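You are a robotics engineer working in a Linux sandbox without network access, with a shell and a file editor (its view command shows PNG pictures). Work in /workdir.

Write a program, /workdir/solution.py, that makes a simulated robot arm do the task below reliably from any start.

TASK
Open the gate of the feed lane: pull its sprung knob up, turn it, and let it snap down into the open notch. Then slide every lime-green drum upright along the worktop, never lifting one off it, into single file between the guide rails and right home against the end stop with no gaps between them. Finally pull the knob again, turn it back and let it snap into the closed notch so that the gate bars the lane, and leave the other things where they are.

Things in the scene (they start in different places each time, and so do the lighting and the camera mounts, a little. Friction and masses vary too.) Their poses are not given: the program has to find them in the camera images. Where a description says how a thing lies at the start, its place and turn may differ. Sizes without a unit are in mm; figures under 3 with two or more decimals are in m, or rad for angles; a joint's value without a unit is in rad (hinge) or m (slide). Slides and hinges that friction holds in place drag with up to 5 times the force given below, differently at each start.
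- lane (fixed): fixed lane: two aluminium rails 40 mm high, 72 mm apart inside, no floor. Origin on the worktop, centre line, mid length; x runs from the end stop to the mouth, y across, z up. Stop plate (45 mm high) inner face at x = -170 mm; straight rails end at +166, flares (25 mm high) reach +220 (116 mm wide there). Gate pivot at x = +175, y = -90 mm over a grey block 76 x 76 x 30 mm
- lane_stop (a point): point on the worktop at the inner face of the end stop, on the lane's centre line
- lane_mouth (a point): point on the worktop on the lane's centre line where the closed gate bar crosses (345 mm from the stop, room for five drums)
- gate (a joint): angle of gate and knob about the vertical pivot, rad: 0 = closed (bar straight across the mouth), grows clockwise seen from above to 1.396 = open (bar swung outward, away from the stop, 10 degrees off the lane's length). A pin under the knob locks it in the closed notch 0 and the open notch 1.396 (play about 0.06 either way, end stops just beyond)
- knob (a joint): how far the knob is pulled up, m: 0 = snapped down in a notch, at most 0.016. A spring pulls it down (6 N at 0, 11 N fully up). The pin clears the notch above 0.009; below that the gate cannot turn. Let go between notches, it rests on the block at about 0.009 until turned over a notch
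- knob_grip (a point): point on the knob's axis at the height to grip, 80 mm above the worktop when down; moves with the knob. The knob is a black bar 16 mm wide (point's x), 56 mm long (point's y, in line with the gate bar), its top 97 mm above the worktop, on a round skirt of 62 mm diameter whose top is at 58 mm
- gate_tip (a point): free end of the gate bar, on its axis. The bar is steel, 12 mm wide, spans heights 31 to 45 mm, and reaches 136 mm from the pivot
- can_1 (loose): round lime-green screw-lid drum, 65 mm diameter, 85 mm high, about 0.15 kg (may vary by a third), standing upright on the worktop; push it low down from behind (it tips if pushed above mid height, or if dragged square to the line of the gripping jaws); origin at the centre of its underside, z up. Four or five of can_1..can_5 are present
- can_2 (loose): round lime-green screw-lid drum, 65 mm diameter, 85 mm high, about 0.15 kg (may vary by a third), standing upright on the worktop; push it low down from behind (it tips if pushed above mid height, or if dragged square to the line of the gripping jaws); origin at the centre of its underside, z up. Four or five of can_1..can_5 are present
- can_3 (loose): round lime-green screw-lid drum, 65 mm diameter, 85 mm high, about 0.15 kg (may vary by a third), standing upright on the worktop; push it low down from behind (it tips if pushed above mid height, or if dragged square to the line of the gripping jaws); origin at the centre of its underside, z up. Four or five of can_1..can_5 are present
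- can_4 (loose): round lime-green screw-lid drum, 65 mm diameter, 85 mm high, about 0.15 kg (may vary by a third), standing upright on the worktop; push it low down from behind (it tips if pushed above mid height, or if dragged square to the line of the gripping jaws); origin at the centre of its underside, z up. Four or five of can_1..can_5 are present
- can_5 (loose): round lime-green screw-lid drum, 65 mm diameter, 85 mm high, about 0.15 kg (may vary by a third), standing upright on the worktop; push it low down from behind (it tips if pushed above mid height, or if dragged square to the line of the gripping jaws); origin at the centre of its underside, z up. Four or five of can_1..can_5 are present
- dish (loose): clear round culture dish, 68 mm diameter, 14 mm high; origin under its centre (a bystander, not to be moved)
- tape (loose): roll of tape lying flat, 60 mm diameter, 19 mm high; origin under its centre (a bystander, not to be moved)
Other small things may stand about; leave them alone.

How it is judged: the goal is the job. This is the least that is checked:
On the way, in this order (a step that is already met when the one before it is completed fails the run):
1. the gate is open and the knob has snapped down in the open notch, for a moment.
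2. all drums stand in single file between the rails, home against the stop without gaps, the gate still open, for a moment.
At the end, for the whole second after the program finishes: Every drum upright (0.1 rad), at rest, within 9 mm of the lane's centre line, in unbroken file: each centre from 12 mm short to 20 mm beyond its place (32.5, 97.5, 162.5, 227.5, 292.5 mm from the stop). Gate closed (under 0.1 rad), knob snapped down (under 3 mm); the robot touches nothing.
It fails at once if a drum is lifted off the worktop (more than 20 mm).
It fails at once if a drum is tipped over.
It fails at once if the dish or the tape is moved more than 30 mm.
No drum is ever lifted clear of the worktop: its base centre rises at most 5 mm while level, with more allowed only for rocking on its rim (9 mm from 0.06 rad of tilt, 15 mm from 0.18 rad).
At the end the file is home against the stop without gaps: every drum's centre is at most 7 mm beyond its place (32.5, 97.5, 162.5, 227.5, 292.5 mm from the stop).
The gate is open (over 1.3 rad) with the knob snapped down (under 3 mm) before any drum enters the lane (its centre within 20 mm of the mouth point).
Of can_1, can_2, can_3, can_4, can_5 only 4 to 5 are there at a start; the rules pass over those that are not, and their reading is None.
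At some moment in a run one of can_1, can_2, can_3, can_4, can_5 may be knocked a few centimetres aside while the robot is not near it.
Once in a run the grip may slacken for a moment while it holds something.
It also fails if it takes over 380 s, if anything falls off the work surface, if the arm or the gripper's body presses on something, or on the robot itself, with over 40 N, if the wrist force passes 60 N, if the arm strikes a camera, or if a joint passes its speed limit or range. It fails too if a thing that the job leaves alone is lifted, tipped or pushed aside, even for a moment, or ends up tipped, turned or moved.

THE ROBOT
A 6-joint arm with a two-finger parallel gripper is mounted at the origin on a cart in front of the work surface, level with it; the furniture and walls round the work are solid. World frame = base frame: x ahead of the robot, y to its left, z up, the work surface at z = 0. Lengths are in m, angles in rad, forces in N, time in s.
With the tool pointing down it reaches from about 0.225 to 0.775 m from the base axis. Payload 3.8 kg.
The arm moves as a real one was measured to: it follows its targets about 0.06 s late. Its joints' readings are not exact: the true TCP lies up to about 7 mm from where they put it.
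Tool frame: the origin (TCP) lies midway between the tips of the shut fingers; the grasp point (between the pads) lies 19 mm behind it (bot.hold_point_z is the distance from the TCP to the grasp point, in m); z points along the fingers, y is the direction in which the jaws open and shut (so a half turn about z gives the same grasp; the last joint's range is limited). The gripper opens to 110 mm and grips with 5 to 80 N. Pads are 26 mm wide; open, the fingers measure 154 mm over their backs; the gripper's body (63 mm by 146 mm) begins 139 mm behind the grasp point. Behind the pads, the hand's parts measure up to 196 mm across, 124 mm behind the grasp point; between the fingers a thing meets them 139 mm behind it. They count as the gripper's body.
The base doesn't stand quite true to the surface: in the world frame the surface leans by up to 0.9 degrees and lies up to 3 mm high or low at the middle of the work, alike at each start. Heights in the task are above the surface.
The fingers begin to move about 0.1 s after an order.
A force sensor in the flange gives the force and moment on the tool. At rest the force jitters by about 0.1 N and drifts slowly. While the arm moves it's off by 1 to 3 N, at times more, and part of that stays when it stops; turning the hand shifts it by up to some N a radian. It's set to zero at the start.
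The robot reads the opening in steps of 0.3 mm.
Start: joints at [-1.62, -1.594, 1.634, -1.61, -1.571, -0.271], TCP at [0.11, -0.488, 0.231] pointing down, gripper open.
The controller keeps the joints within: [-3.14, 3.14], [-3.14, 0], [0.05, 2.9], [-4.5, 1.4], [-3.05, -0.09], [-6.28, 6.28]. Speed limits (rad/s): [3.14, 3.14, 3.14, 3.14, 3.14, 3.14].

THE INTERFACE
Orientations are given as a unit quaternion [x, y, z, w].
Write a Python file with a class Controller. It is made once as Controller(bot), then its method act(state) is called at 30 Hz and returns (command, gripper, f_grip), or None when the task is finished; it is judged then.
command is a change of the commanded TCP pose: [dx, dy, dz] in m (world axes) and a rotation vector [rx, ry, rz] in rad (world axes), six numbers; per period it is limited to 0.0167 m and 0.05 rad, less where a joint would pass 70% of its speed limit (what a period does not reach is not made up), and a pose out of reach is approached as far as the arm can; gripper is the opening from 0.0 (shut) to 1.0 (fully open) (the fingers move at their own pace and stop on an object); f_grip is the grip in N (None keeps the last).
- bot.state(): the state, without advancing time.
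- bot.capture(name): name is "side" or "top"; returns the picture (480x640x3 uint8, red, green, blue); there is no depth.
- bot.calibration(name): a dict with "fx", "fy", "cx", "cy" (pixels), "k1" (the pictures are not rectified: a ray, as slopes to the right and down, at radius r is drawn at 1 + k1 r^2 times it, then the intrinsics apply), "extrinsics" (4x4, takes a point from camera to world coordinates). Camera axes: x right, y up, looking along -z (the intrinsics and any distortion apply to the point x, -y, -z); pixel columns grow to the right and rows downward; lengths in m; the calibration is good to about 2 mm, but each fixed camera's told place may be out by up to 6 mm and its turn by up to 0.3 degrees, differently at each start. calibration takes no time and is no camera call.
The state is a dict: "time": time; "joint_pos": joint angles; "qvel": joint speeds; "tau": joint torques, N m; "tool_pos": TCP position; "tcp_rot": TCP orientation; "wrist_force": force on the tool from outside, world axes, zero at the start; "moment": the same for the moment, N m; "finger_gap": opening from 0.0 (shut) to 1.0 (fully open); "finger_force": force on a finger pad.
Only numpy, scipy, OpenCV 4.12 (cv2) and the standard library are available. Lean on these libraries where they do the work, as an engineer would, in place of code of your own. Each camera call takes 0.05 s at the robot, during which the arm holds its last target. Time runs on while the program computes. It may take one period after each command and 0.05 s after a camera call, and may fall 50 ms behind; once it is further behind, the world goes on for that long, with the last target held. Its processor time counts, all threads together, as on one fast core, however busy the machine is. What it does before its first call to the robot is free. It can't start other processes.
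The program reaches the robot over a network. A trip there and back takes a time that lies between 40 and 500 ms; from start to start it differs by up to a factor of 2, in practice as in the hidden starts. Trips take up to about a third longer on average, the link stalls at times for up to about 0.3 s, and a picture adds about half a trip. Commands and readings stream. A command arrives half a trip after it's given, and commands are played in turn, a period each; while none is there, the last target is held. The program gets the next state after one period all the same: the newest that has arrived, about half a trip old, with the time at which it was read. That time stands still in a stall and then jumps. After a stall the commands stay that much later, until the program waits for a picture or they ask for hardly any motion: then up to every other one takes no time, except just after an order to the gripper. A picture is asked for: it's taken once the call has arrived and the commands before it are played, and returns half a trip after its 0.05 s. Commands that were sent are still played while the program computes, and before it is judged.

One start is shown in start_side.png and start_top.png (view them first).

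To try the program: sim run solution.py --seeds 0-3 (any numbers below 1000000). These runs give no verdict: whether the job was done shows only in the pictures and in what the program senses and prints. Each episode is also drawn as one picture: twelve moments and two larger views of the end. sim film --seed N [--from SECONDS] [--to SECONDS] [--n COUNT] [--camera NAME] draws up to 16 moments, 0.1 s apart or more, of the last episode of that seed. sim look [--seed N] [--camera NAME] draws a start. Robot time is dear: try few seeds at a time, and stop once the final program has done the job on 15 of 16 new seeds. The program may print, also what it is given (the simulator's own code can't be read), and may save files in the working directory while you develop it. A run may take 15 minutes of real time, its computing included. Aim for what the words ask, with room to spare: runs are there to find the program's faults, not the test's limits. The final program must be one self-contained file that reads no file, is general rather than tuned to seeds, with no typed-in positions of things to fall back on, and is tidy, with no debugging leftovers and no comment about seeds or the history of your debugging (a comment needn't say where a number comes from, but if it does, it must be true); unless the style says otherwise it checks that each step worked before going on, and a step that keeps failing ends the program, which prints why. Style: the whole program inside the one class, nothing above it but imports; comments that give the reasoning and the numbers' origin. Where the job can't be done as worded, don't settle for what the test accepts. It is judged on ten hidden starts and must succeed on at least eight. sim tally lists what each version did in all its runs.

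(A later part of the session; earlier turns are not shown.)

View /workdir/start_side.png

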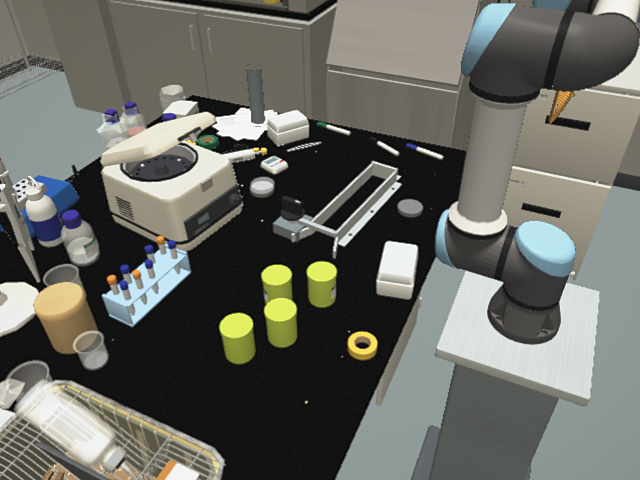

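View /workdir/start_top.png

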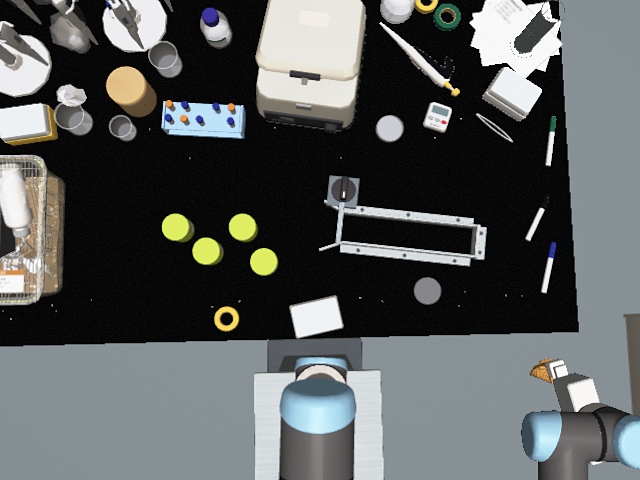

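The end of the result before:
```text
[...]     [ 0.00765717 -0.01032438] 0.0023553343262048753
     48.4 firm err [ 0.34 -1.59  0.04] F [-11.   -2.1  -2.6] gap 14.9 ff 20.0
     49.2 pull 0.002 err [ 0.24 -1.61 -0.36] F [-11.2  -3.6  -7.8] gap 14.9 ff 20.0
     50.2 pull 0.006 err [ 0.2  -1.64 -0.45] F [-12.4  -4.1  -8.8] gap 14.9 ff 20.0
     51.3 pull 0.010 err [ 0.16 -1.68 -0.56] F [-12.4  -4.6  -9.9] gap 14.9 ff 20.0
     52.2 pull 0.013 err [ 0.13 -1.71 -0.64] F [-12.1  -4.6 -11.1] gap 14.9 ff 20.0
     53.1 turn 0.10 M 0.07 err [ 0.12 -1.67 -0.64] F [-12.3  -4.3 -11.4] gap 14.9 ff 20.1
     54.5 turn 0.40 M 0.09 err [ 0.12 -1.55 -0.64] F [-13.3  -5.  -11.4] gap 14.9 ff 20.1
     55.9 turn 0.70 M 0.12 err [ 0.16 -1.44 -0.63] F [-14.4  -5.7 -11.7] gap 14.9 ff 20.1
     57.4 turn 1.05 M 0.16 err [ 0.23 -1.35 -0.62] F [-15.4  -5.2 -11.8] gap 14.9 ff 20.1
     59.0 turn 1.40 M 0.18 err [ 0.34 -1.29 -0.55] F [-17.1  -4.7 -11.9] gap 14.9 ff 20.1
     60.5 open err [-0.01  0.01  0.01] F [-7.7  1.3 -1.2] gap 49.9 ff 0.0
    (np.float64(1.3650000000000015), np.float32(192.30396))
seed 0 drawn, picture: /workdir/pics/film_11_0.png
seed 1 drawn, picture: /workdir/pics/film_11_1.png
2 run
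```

```bash
cd /workdir; cat > e2.txt <<'E'

class Controller(Base):
    def touch(s,xy):
        yield from s.move(np.r_[s.pos[:2],.13]); yield from s.move(np.r_[xy,.13]); yield from s.move(np.r_[xy,.012]); yield from s.wait(.6)
        s.F0=yield from s.force()
        while s.state['wrist_force'][2]-s.F0[2]<4 and s.pos[2]>-.015:
            yield s.step([*s.pos[:2],max(s.pos[2]-.0002,min(s.pos[2],s.state['tool_pos'][2]-.0015))])
        yield from s.wait(.5); F=yield from s.force()
        z=s.pos[2]+(F[2]-s.F0[2])/11000; print(xy,z,F-s.F0); return np.r_[xy,z]
    def run(s):
        s.shift=np.zeros(2); s.z0=0
        im=s.bot.capture('top'); s.find_lane(im); D=s.find_drums(im); a=s.lane_yaw
        d=D[np.argmin(D[:,1])]; print(d)
        s.gap=0; P=[]
        for xy in ([.42,-.15],[.65,.1],[.4,.42],[.5,.05]): P.append((yield from s.touch(np.array(xy))))
        P=np.array(P); c=np.linalg.lstsq(np.c_[P[:,:2],np.ones(4)],P[:,2])[0]; print(c,np.c_[P[:,:2],np.ones(4)]@c-P[:,2])
        at=lambda p,z: np.r_[p,z+c@np.r_[p,1]]
        def look():
            s.gap=.085; yield from s.wait(.8); p=s.pos.copy(); j=s.jaw
            yield from s.move(np.r_[p[:2],.13]); yield from s.move(np.array([.4,-.3,.15])); yield from s.wait(.3)
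            D=s.find_drums(s.bot.capture('top')); e=D[np.argmin(np.linalg.norm(D-p[:2],axis=1))]; print('drum-tcp',np.round((e-p[:2])*1e3,1))
            yield from s.move(np.r_[p[:2],.13]); yield from s.move(at(p[:2],.010),speed=.15)
        yield from s.move(np.r_[s.pos[:2],.13]); s.gap=.1
        yield from s.move(at(d,.13),np.pi/2); yield from s.move(at(d,.010),speed=.15); yield from s.wait(.7)
        s.F0=yield from s.force(); s.gap=0; yield from s.wait(1.3); s.rep('grip')
        for z in (.0095,.009,.008,.007):
            yield from s.move(at(d,z)); yield from s.wait(.6); s.rep('press %.4f'%z)
        yield from s.wait(1); s.rep('creep')
        s.tag='along'; d=d+[0,-.2]; yield from s.move(at(d,.006),speed=.1); yield from s.wait(.6); s.rep('along'); s.tag=''
        yield from look()
        s.gap=0; yield from s.wait(1.3); s.rep('grip')
        s.tag='flat'; d=d+[0,.2]; yield from s.move(at(d,.0097),speed=.1); yield from s.wait(.6); s.rep('flat'); s.tag=''
        yield from look()
        s.gap=.068; yield from s.wait(1.3); s.rep('cage')
        s.tag='cage'; d=d+[0,-.2]; yield from s.move(at(d,.010),speed=.1); yield from s.wait(.6); s.rep('cage'); s.tag=''
        yield from look()
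        s.gap=0; yield from s.wait(1.3); s.rep('grip')
        s.tag='turn'; yield from s.move(at(d,.0097),0); yield from s.wait(.6); s.rep('turn')
        s.tag='square'; d=d+[0,.15]; yield from s.move(at(d,.009),speed=.06); yield from s.wait(.6); s.rep('square'); s.tag=''
        yield from look()
E
cat base.py motion.txt e2.txt > exp.py; rm data/log*; sim run exp.py --seeds 6
cat > pl.py <<'E'
import pickle,glob,numpy as np,sys
L=pickle.load(open(glob.glob('data/log*')[0],'rb')); np.set_printoptions(precision=2,suppress=True,linewidth=200)
for i,(t,r) in enumerate(L):
    if t and i%8==0: print(t,'%.1f'%r[0],(r[4:7]-r[1:4])*1e3,r[7:10],r[10:13],'%.1f %.1f'%(r[13]*1e3,r[14]))
E
python3 pl.py
```

```text
seed 6: stopped at 31.44 s: the force at the wrist passed 60 N (31.44 s, 0.28 s of it while the program computed)
  peaks (forces smoothed over 0.04 s; joint_speed as a share of its limit): {'wrist_N': 72.7, 'joint_speed': 0.37}
  printed:
    [0.4190972  0.08214448]
    [ 0.42 -0.15] 0.00022213364636888334 [-4.60987168  3.31050927 18.04322137]
    [0.65 0.1 ] 0.00341955211917414 [-4.3712139  -0.24300887 12.32509493]
    [0.4  0.42] 0.008221302278984387 [-3.7300552  -2.93323908 12.61120605]
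    [0.5  0.05] 0.00278183823893023 [-5.78768156  0.76632192 15.91476753]
    [-0.00131519  0.01403098  0.00283568] [-4.34749815e-05 -3.56422989e-05 -1.86834631e-05  9.78007436e-05]
seed 6 drawn, picture: /workdir/pics/film_12_6.png
1 run
Traceback (most recent call last):
  File "/workdir/pl.py", line 2, in <module>
    L=pickle.load(open(glob.glob('data/log*')[0],'rb')); np.set_printoptions(precision=2,suppress=True,linewidth=200)
                       ~~~~~~~~~~~~~~~~~~~~~~^^^
IndexError: list index out of range
```

```bash
cd /workdir; sim film --seed 6 --from 29.8 --to 31.44 --n 8
```

```text
picture: /workdir/pics/part_0_6.png
```

View /workdir/pics/part_0_6.png

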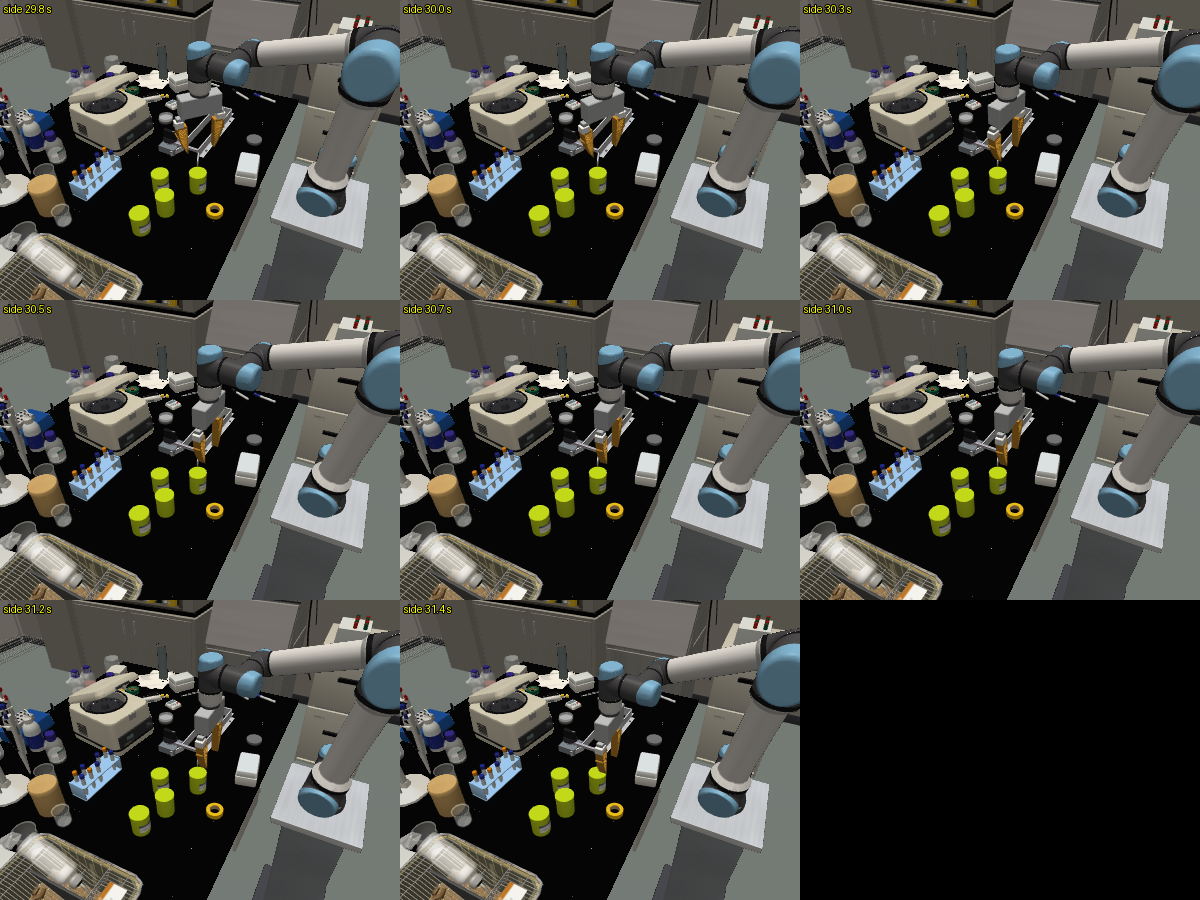

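```bash
cd /workdir; sim film --seed 6 --from 0 --to 28 --n 12 --camera top
```

```bash
cd /workdir; ls -t pics | head -2
```

```text
picture: /workdir/pics/part_1_6.png
```

```text
part_1_6.png
part_0_6.png
```

View /workdir/pics/part_1_6.png

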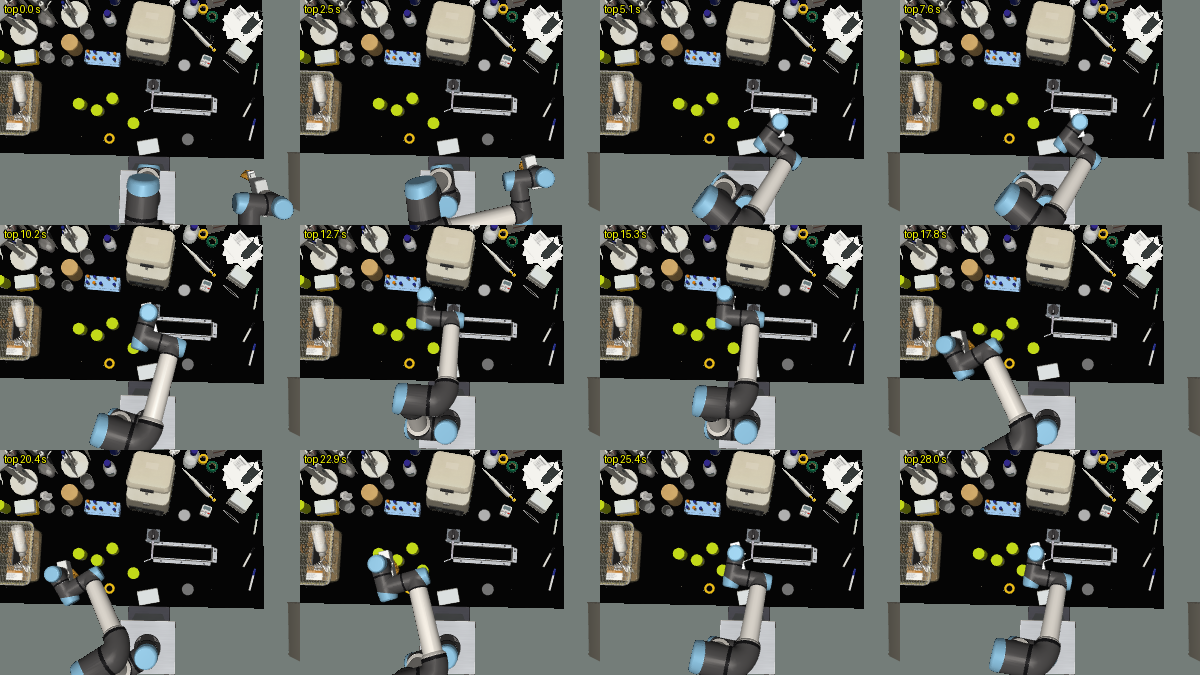

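```bash
cd /workdir; python3 - <<'E'
t=open('e2.txt').read()
t=t.replace("""    def run(s):""","""    def centre(s,p,z,a,w,op):
        s.gap=op; yield from s.move(np.r_[s.pos[:2],.13]); yield from s.move(s.at(p,.13),a); yield from s.move(s.at(p,z),speed=.15); yield from s.wait(.6)
        s.F0=yield from s.force(); s.gap=0; yield from s.wait(1.6); u=s.unit(a)
        for k in range(4):
            df=u@(s.state['tool_pos']-s.pos)[:2]
            e=df*1.3+np.sign(df)*max(0,s.state['finger_gap']*.11-w)/2
            s.shift+=u*e; yield from s.move(s.at(p,z),speed=.03); yield from s.wait(.6); s.rep('centre %.1f'%(e*1e3))
            if abs(e)<.0004: break
        s.gap=.04; yield from s.wait(.7)
    def run(s):""")
t=t.replace("""[.4,.42],[.5,.05])""","""[.4,.42])""").replace("ones(4)","ones(3)")
t=t.replace("""        def look():""","""        s.z0=c@np.r_[s.from_lane([.15,0]),1]
        yield from s.centre([.1,.0385],.02,a-np.pi/2,.0056,.066); yield from s.centre(s.PIVOT,.066,a,.0162,.08); print(s.shift); d=d+s.shift
        def look():""").replace("D=s.find_drums(s.bot.capture('top'));","D=s.find_drums(s.bot.capture('top'))+s.shift;")
open('e2.txt','w').write(t)
E
cat base.py motion.txt e2.txt > exp.py; sim run exp.py --seeds 6; python3 pl.py
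```

```text
seed 6: stopped at 42.08 s: the force at the wrist passed 60 N (42.08 s, 0.28 s of it while the program computed)
  peaks (forces smoothed over 0.04 s; joint_speed as a share of its limit): {'wrist_N': 73.88, 'joint_speed': 0.33}
  printed:
    [0.4190972  0.08214448]
    [ 0.42 -0.15] 0.00022213364636888334 [-4.60987168  3.31050927 18.04322137]
    [0.65 0.1 ] 0.00341955211917414 [-4.3712139  -0.24300887 12.32509493]
    [0.4  0.42] 0.008221302278984387 [-3.7300552  -2.93323908 12.61120605]
    [-0.00130245  0.01398793  0.00286735] [-2.81892565e-18 -4.33680869e-18  0.00000000e+00]
     28.9 centre 3.3 err [0.17 0.09 0.09] F [ 0.8 -1.3 -0.3] gap 5.6 ff 5.0
     29.7 centre 0.2 err [0.02 0.09 0.07] F [0.8 0.7 1.2] gap 5.6 ff 5.0
     37.1 centre -3.6 err [ 0.04 -0.4   0.03] F [-2.5 -0.5 -0.8] gap 15.8 ff 5.0
     37.8 centre -0.5 err [ 0.04 -0.05  0.01] F [-0.8 -0.4 -0.6] gap 15.8 ff 5.0
     38.6 centre -0.1 err [ 0.05 -0.    0.02] F [-0.4 -0.3 -0.8] gap 15.8 ff 5.0
    [ 0.00332924 -0.00428854]
seed 6 drawn, picture: /workdir/pics/film_13_6.png
1 run
Traceback (most recent call last):
  File "/workdir/pl.py", line 2, in <module>
    L=pickle.load(open(glob.glob('data/log*')[0],'rb')); np.set_printoptions(precision=2,suppress=True,linewidth=200)
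                       ~~~~~~~~~~~~~~~~~~~~~~^^^
IndexError: list index out of range
```

```bash
cd /workdir; sim film --seed 6 --from 0 --to 42.08 --n 4 --camera top; sim film --seed 6 --from 41.3 --to 42.08 --n 4 --camera side; python3 -c "
import cv2,numpy as np
a=cv2.imread('pics/part_2_6.png');b=cv2.imread('pics/part_3_6.png');print(a.shape,b.shape);cv2.imwrite('m.png',np.vstack([a,b]))"
```

View /workdir/m.png

```text
picture: /workdir/pics/part_2_6.png
picture: /workdir/pics/part_3_6.png
(900, 1200, 3) (900, 1200, 3)
```

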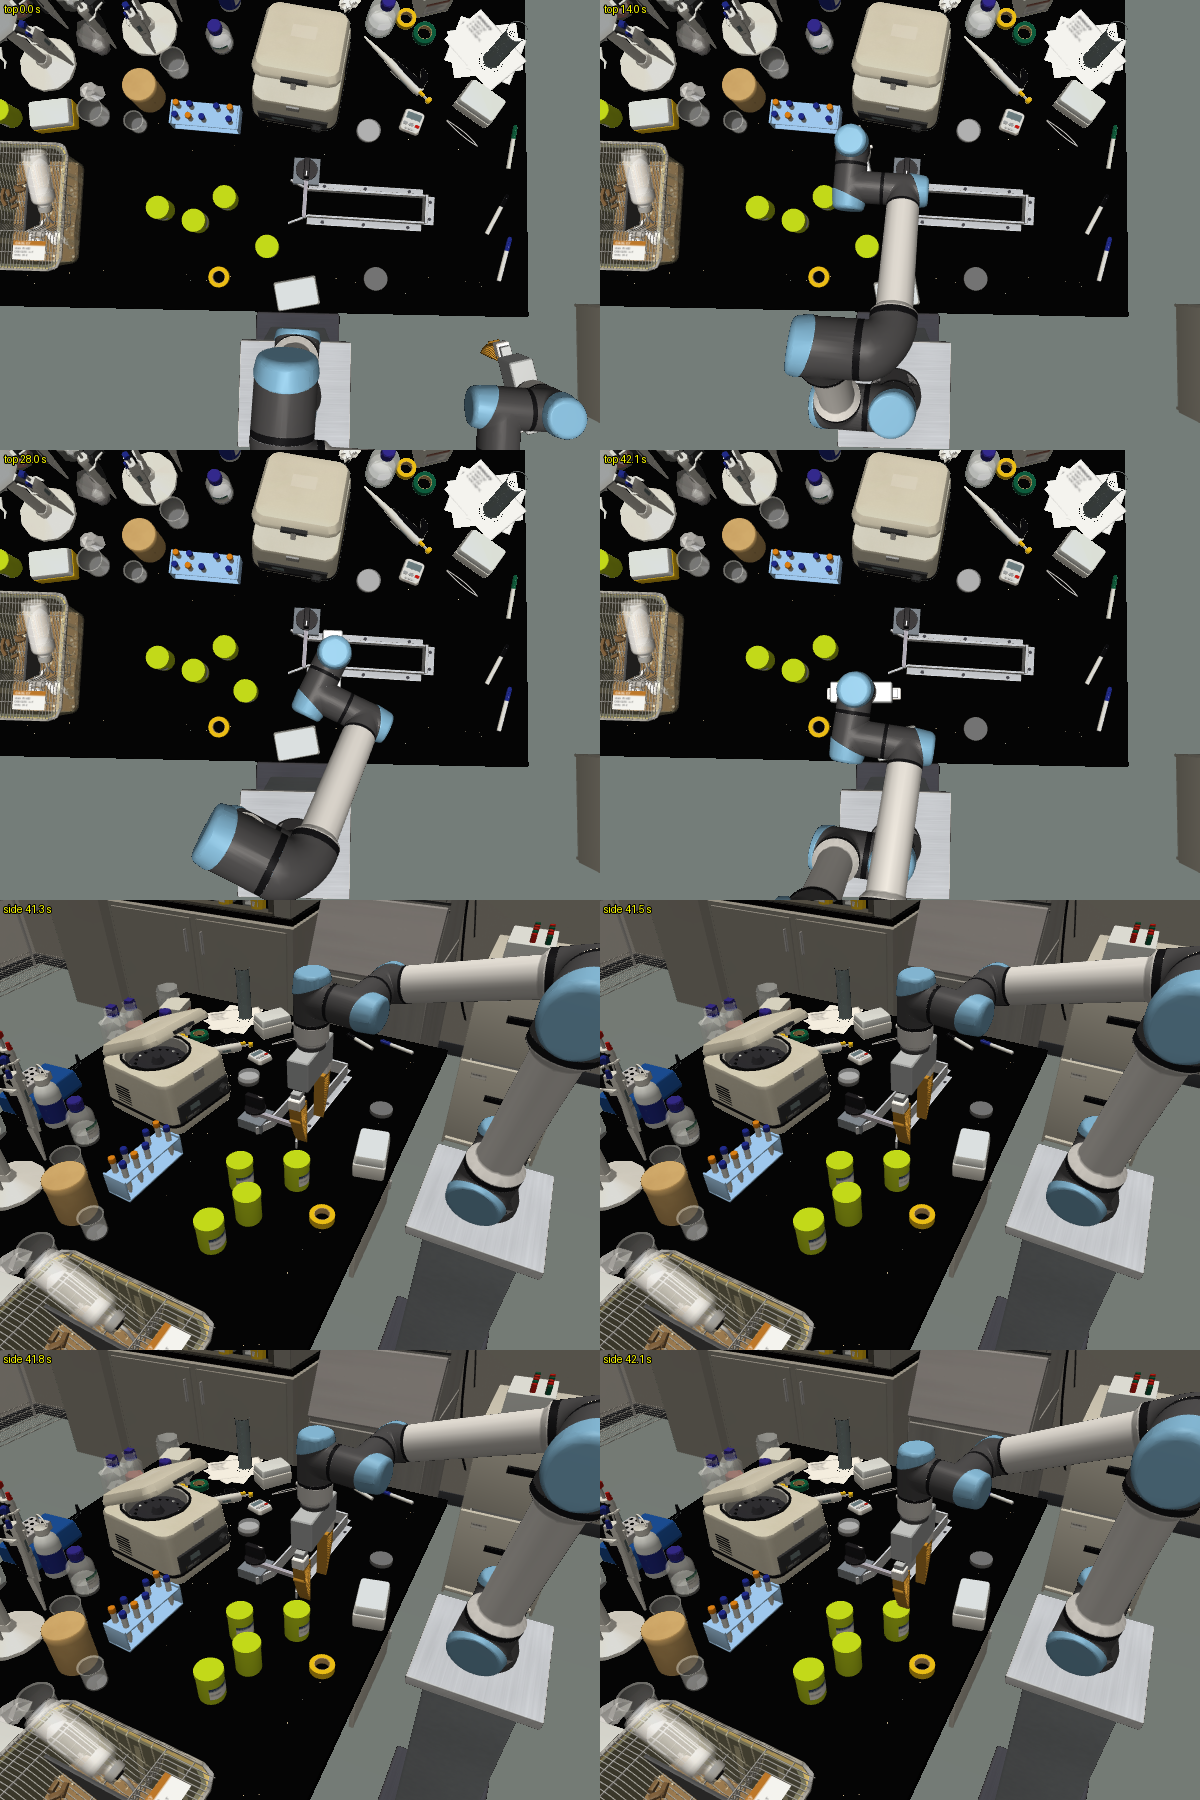

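```bash
cd /workdir; python3 - <<'E'
t=open('e2.txt').read()
t=t.replace("d=d+s.shift\n","""yield from s.move(np.r_[s.pos[:2],.13]); yield from s.move(np.array([.4,-.3,.15])); yield from s.wait(.3)
        D=s.find_drums(s.bot.capture('top'))+s.shift; d=D[np.argmin(D[:,1])]; print(d); A=1.45; u=s.unit(A)
""").replace("[0,-.2]","-.2*u").replace("[0,.2]",".2*u").replace("[0,.15]",".15*u").replace("at(d,.13),np.pi/2","at(d,.13),A").replace("at(d,.0097),0)","at(d,.0097),A-np.pi/2)")
open('e2.txt','w').write(t)
E
cat base.py motion.txt e2.txt > exp.py; sim run exp.py --seeds 6; python3 pl.py
```

```text
seed 6: ran (105.33 s, 1.28 s of it while the program computed)
  peaks (forces smoothed over 0.04 s; joint_speed as a share of its limit): {'wrist_N': 18.55, 'joint_speed': 0.38}
  printed:
    [0.4190972  0.08214448]
    [ 0.42 -0.15] 0.00022213364636888334 [-4.60987168  3.31050927 18.04322137]
    [0.65 0.1 ] 0.00341955211917414 [-4.3712139  -0.24300887 12.32509493]
    [0.4  0.42] 0.008221302278984387 [-3.7300552  -2.93323908 12.61120605]
    [-0.00130245  0.01398793  0.00286735] [-2.81892565e-18 -4.33680869e-18  0.00000000e+00]
     28.9 centre 3.3 err [0.17 0.09 0.09] F [ 0.8 -1.3 -0.3] gap 5.6 ff 5.0
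     29.7 centre 0.2 err [0.02 0.09 0.07] F [0.8 0.7 1.2] gap 5.6 ff 5.0
     37.1 centre -3.6 err [ 0.04 -0.4   0.03] F [-2.5 -0.5 -0.8] gap 15.8 ff 5.0
     37.8 centre -0.5 err [ 0.04 -0.05  0.01] F [-0.8 -0.4 -0.6] gap 15.8 ff 5.0
     38.6 centre -0.1 err [ 0.05 -0.    0.02] F [-0.4 -0.3 -0.8] gap 15.8 ff 5.0
    [ 0.00332924 -0.00428854]
    [0.43621431 0.13853705]
     48.7 grip err [ 0.03 -0.02  0.01] F [ 0.2 -0.1  0.4] gap 62.0 ff 5.0
     49.5 press 0.0095 err [ 0.24 -0.06  0.25] F [-0.5  1.1  5.2] gap 62.0 ff 5.0
     50.2 press 0.0090 err [ 0.34 -0.06  0.34] F [-0.1  1.1  6.1] gap 62.0 ff 5.0
     51.0 press 0.0080 err [ 0.42 -0.07  0.38] F [-0.3  0.3  6.1] gap 62.0 ff 5.0
     51.8 press 0.0070 err [ 0.44 -0.07  0.38] F [ 0.  -0.   6.2] gap 62.0 ff 5.0
     52.8 creep err [ 0.45 -0.08  0.39] F [-0.1 -0.1  6.3] gap 62.0 ff 5.0
     56.5 along err [0.44 0.01 0.34] F [2.8 0.4 7.2] gap 62.0 ff 5.0
    drum-tcp [ 2.1 -2.2]
     64.1 grip err [-0.    0.02 -0.01] F [ 0.5 -0.5  0.6] gap 62.0 ff 5.0
     67.9 flat err [ 0.32 -0.11  0.27] F [-0.5 -0.6  4.4] gap 62.0 ff 5.0
    drum-tcp [ 0.3 -5. ]
     77.5 cage err [ 0.    0.01 -0.  ] F [ 0.3  0.1 -0.1] gap 67.9 ff 0.0
     81.2 cage err [-0.02  0.04 -0.03] F [ 0.7 -0.8 -0.2] gap 67.9 ff 0.1
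    drum-tcp [6.4 0.2]
     88.7 grip err [-0.01  0.01 -0.02] F [ 1.  -0.4  0.4] gap 61.7 ff 5.0
     91.4 turn err [0.05 0.   0.06] F [ 1.7 -6.9  2.4] gap 61.7 ff 5.0
     95.9 square err [ 0.39 -0.18  0.32] F [-0.5 -7.4  5. ] gap 61.7 ff 5.0
    drum-tcp [ -1.9 -10.7]
seed 6 drawn, picture: /workdir/pics/film_14_6.png
1 run
along 53.0 [0.69 1.87 0.42] [-6.39 -1.77  6.08] [-0.16  0.22  0.14] 62.0 5.0
along 53.2 [1.32 7.76 0.49] [-5.36  0.55  5.31] [0.67 0.07 0.11] 62.0 5.0
along 53.5 [ 1.98 12.88  0.61] [-5.84  1.29  6.96] [0.72 0.07 0.12] 62.0 5.0
along 53.8 [ 2.52 17.68  0.67] [-6.87 -0.14  6.31] [0.67 0.11 0.13] 62.0 5.0
along 54.0 [ 2.92 20.15  0.77] [-6.5   1.62  6.12] [0.72 0.08 0.14] 62.0 5.0
along 54.3 [ 3.16 21.79  0.84] [-6.37  1.65  6.97] [0.72 0.11 0.13] 62.0 5.0
along 54.6 [ 3.19 21.91  0.83] [-5.56  0.99  6.59] [0.73 0.09 0.14] 62.0 5.0
along 54.8 [ 3.08 21.34  0.79] [-5.73  0.09  5.54] [0.65 0.13 0.13] 62.0 5.0
along 55.1 [ 2.63 17.74  0.7 ] [-5.54  0.95  6.48] [0.7  0.08 0.13] 62.0 5.0
along 55.4 [ 2.13 13.72  0.61] [-6.05  0.36  6.46] [0.64 0.1  0.13] 62.0 5.0
along 55.6 [1.52 8.75 0.52] [-5.43  0.83  6.28] [0.64 0.09 0.13] 62.0 5.0
along 55.9 [0.83 3.19 0.41] [-6.24  0.77  7.48] [0.65 0.11 0.16] 62.0 5.0
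along 56.1 [0.45 0.12 0.34] [-6.45  1.05  6.88] [0.64 0.1  0.16] 62.0 5.0
along 56.5 [0.44 0.01 0.34] [-6.35  0.83  6.98] [0.64 0.09 0.16] 62.0 5.0
flat 64.2 [-0.06 -0.48 -0.01] [-5.75 -1.07  0.39] [0.04 0.15 0.12] 62.0 5.0
flat 64.5 [-0.65 -5.5  -0.06] [-6.13 -2.14  0.06] [-0.15  0.16  0.13] 62.0 5.0
flat 64.7 [ -1.29 -10.87  -0.12] [-7.28 -2.32  0.43] [-0.15  0.2   0.14] 62.0 5.0
flat 65.0 [ -1.83 -15.48  -0.16] [-6.17 -2.3  -0.96] [-0.18  0.18  0.12] 62.0 5.0
flat 65.3 [ -2.23 -19.03  -0.18] [-6.34 -1.75 -0.56] [-0.18  0.18  0.12] 62.0 5.0
flat 65.5 [ -2.55 -22.02  -0.18] [-6.25 -3.39  1.17] [-0.18  0.17  0.11] 62.0 5.0
flat 65.8 [ -2.5  -22.01  -0.15] [-7.79 -3.05  1.84] [-0.24  0.22  0.12] 62.0 5.0
flat 66.1 [ -2.36 -21.23  -0.1 ] [-6.3  -2.44  2.2 ] [-0.24  0.2   0.14] 62.0 5.0
flat 66.3 [ -2.1  -18.96  -0.08] [-6.42 -2.16  1.9 ] [-0.24  0.18  0.1 ] 62.0 5.0
flat 66.6 [ -1.63 -15.39  -0.01] [-6.4  -3.06  3.82] [-0.24  0.17  0.1 ] 62.0 5.0
flat 66.9 [ -1.   -10.78   0.11] [-6.15 -2.46  4.27] [-0.26  0.16  0.11] 62.0 5.0
flat 67.1 [-0.37 -5.7   0.19] [-6.49 -2.58  4.49] [-0.32  0.19  0.12] 62.0 5.0
flat 67.4 [ 0.26 -0.52  0.26] [-5.58 -2.45  4.16] [-0.3   0.17  0.11] 62.0 5.0
flat 67.7 [ 0.33 -0.11  0.28] [-5.66 -2.57  3.96] [-0.3   0.18  0.12] 62.0 5.0
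cage 77.5 [ 0.02  0.22 -0.01] [-6.35 -1.33 -0.18] [-0.03  0.17  0.12] 67.9 0.0
cage 77.8 [0.59 4.83 0.06] [-5.93 -0.68  0.03] [0.01 0.15 0.13] 67.9 0.0
cage 78.1 [ 1.27 10.53  0.14] [-6.03 -0.96 -0.02] [0.1  0.11 0.12] 67.9 0.1
cage 78.3 [ 1.86 15.43  0.21] [-6.35 -1.06 -0.77] [0.08 0.14 0.11] 67.9 0.2
cage 78.6 [ 2.32 19.26  0.25] [-5.82  0.5   0.46] [0.11 0.14 0.15] 67.9 0.1
cage 78.8 [ 2.71 22.49  0.29] [-6.27 -2.37  0.45] [0.07 0.17 0.14] 67.9 0.1
cage 79.1 [ 2.75 22.74  0.29] [-5.67 -0.91 -0.34] [0.07 0.14 0.13] 67.9 0.1
cage 79.4 [ 2.68 22.14  0.29] [-6.07 -0.61  0.2 ] [0.05 0.15 0.13] 67.9 0.1
cage 79.7 [ 2.42 20.02  0.26] [-7.74 -0.39  0.56] [0.06 0.16 0.14] 67.9 0.1
cage 79.9 [ 1.99 16.48  0.21] [-5.42  0.43  0.29] [0.08 0.13 0.14] 67.9 0.1
cage 80.2 [ 1.41 11.82  0.14] [-6.46 -1.64  0.31] [0.03 0.17 0.15] 67.9 0.1
cage 80.5 [0.75 6.33 0.06] [-6.05 -0.93  0.45] [0.04 0.13 0.12] 67.9 0.1
cage 80.7 [ 0.09  0.9  -0.02] [-5.73 -1.21  0.17] [0.02 0.15 0.11] 67.9 0.1
cage 81.0 [-0.02  0.03 -0.02] [-5.46 -0.85 -0.4 ] [0.04 0.13 0.11] 67.9 0.1
turn 88.9 [-0.01  0.02 -0.02] [-6.23 -1.1   0.36] [0.   0.14 0.14] 61.7 5.0
turn 89.2 [-0.04  0.04 -0.01] [-6.16 -0.98  0.41] [0.07 0.23 0.12] 61.7 5.0
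turn 89.5 [-0.02  0.04  0.04] [-6.58 -0.1   0.79] [0.13 0.23 0.1 ] 61.7 5.0
turn 89.7 [-0.    0.04  0.06] [-3.9   1.86  0.91] [0.15 0.22 0.06] 61.7 5.0
turn 90.0 [0.02 0.03 0.09] [-3.46  0.72  0.97] [0.19 0.19 0.04] 61.7 5.0
turn 90.3 [0.04 0.02 0.09] [-1.27  0.7   1.24] [0.19 0.14 0.02] 61.7 5.0
turn 90.5 [0.05 0.01 0.08] [-0.34 -0.24  2.08] [0.18 0.1  0.02] 61.7 5.0
turn 90.8 [0.05 0.01 0.07] [ 1.18 -0.55  2.63] [0.08 0.08 0.02] 61.7 5.0
turn 91.1 [0.05 0.   0.05] [ 0.68 -0.31  2.37] [0.11 0.09 0.03] 61.7 5.0
turn 91.3 [0.05 0.01 0.06] [ 0.34 -0.34  2.32] [0.12 0.1  0.03] 61.7 5.0
square 91.6 [-0.1  -1.26  0.05] [ 0.47 -0.44  2.54] [0.1  0.11 0.03] 61.7 5.0
square 91.9 [-0.37 -4.27  0.08] [ 0.94 -2.28  1.76] [-0.22 -0.04 -0.  ] 61.7 5.0
square 92.1 [-0.81 -8.03  0.07] [ 1.02 -1.58  1.96] [-0.27 -0.02  0.  ] 61.7 5.0
square 92.4 [ -1.12 -10.79   0.06] [ 0.64 -1.53  1.92] [-0.24 -0.01 -0.01] 61.7 5.0
square 92.7 [ -1.46 -13.87   0.05] [ 0.57 -1.31  3.06] [-0.26 -0.03  0.01] 61.7 5.0
square 92.9 [ -1.96 -18.27   0.04] [ 1.46 -2.43  1.9 ] [-0.28 -0.03  0.01] 61.7 5.0
square 93.2 [ -2.06 -19.28   0.05] [ 0.85 -1.18  2.56] [-0.32 -0.02 -0.  ] 61.7 5.0
square 93.5 [ -2.05 -19.34   0.06] [ 1.29 -1.5   4.76] [-0.32 -0.05  0.02] 61.7 5.0
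square 93.7 [ -1.99 -19.     0.07] [ 1.34 -1.97  3.9 ] [-0.32 -0.03 -0.01] 61.7 5.0
square 94.0 [ -1.88 -18.29   0.1 ] [ 0.71 -2.65  4.53] [-0.35 -0.04  0.01] 61.7 5.0
square 94.3 [ -1.62 -16.26   0.13] [ 0.2  -3.23  4.03] [-0.37 -0.01 -0.03] 61.7 5.0
square 94.5 [ -1.22 -13.13   0.18] [ 0.95 -2.01  4.18] [-0.35 -0.04  0.  ] 61.7 5.0
square 94.8 [-0.82 -9.84  0.21] [ 0.34 -2.93  4.15] [-0.37 -0.02 -0.03] 61.7 5.0
square 95.1 [-0.33 -6.14  0.27] [ 0.37 -2.53  5.02] [-0.4  -0.03 -0.01] 61.7 5.0
square 95.3 [ 0.12 -2.3   0.29] [ 0.51 -2.    5.45] [-0.41 -0.04 -0.02] 61.7 5.0
square 95.6 [ 0.39 -0.19  0.32] [ 0.87 -2.34  4.88] [-0.4  -0.04 -0.01] 61.7 5.0
square 95.9 [ 0.39 -0.18  0.32] [ 1.1  -2.58  4.68] [-0.4  -0.04 -0.  ] 61.7 5.0
```

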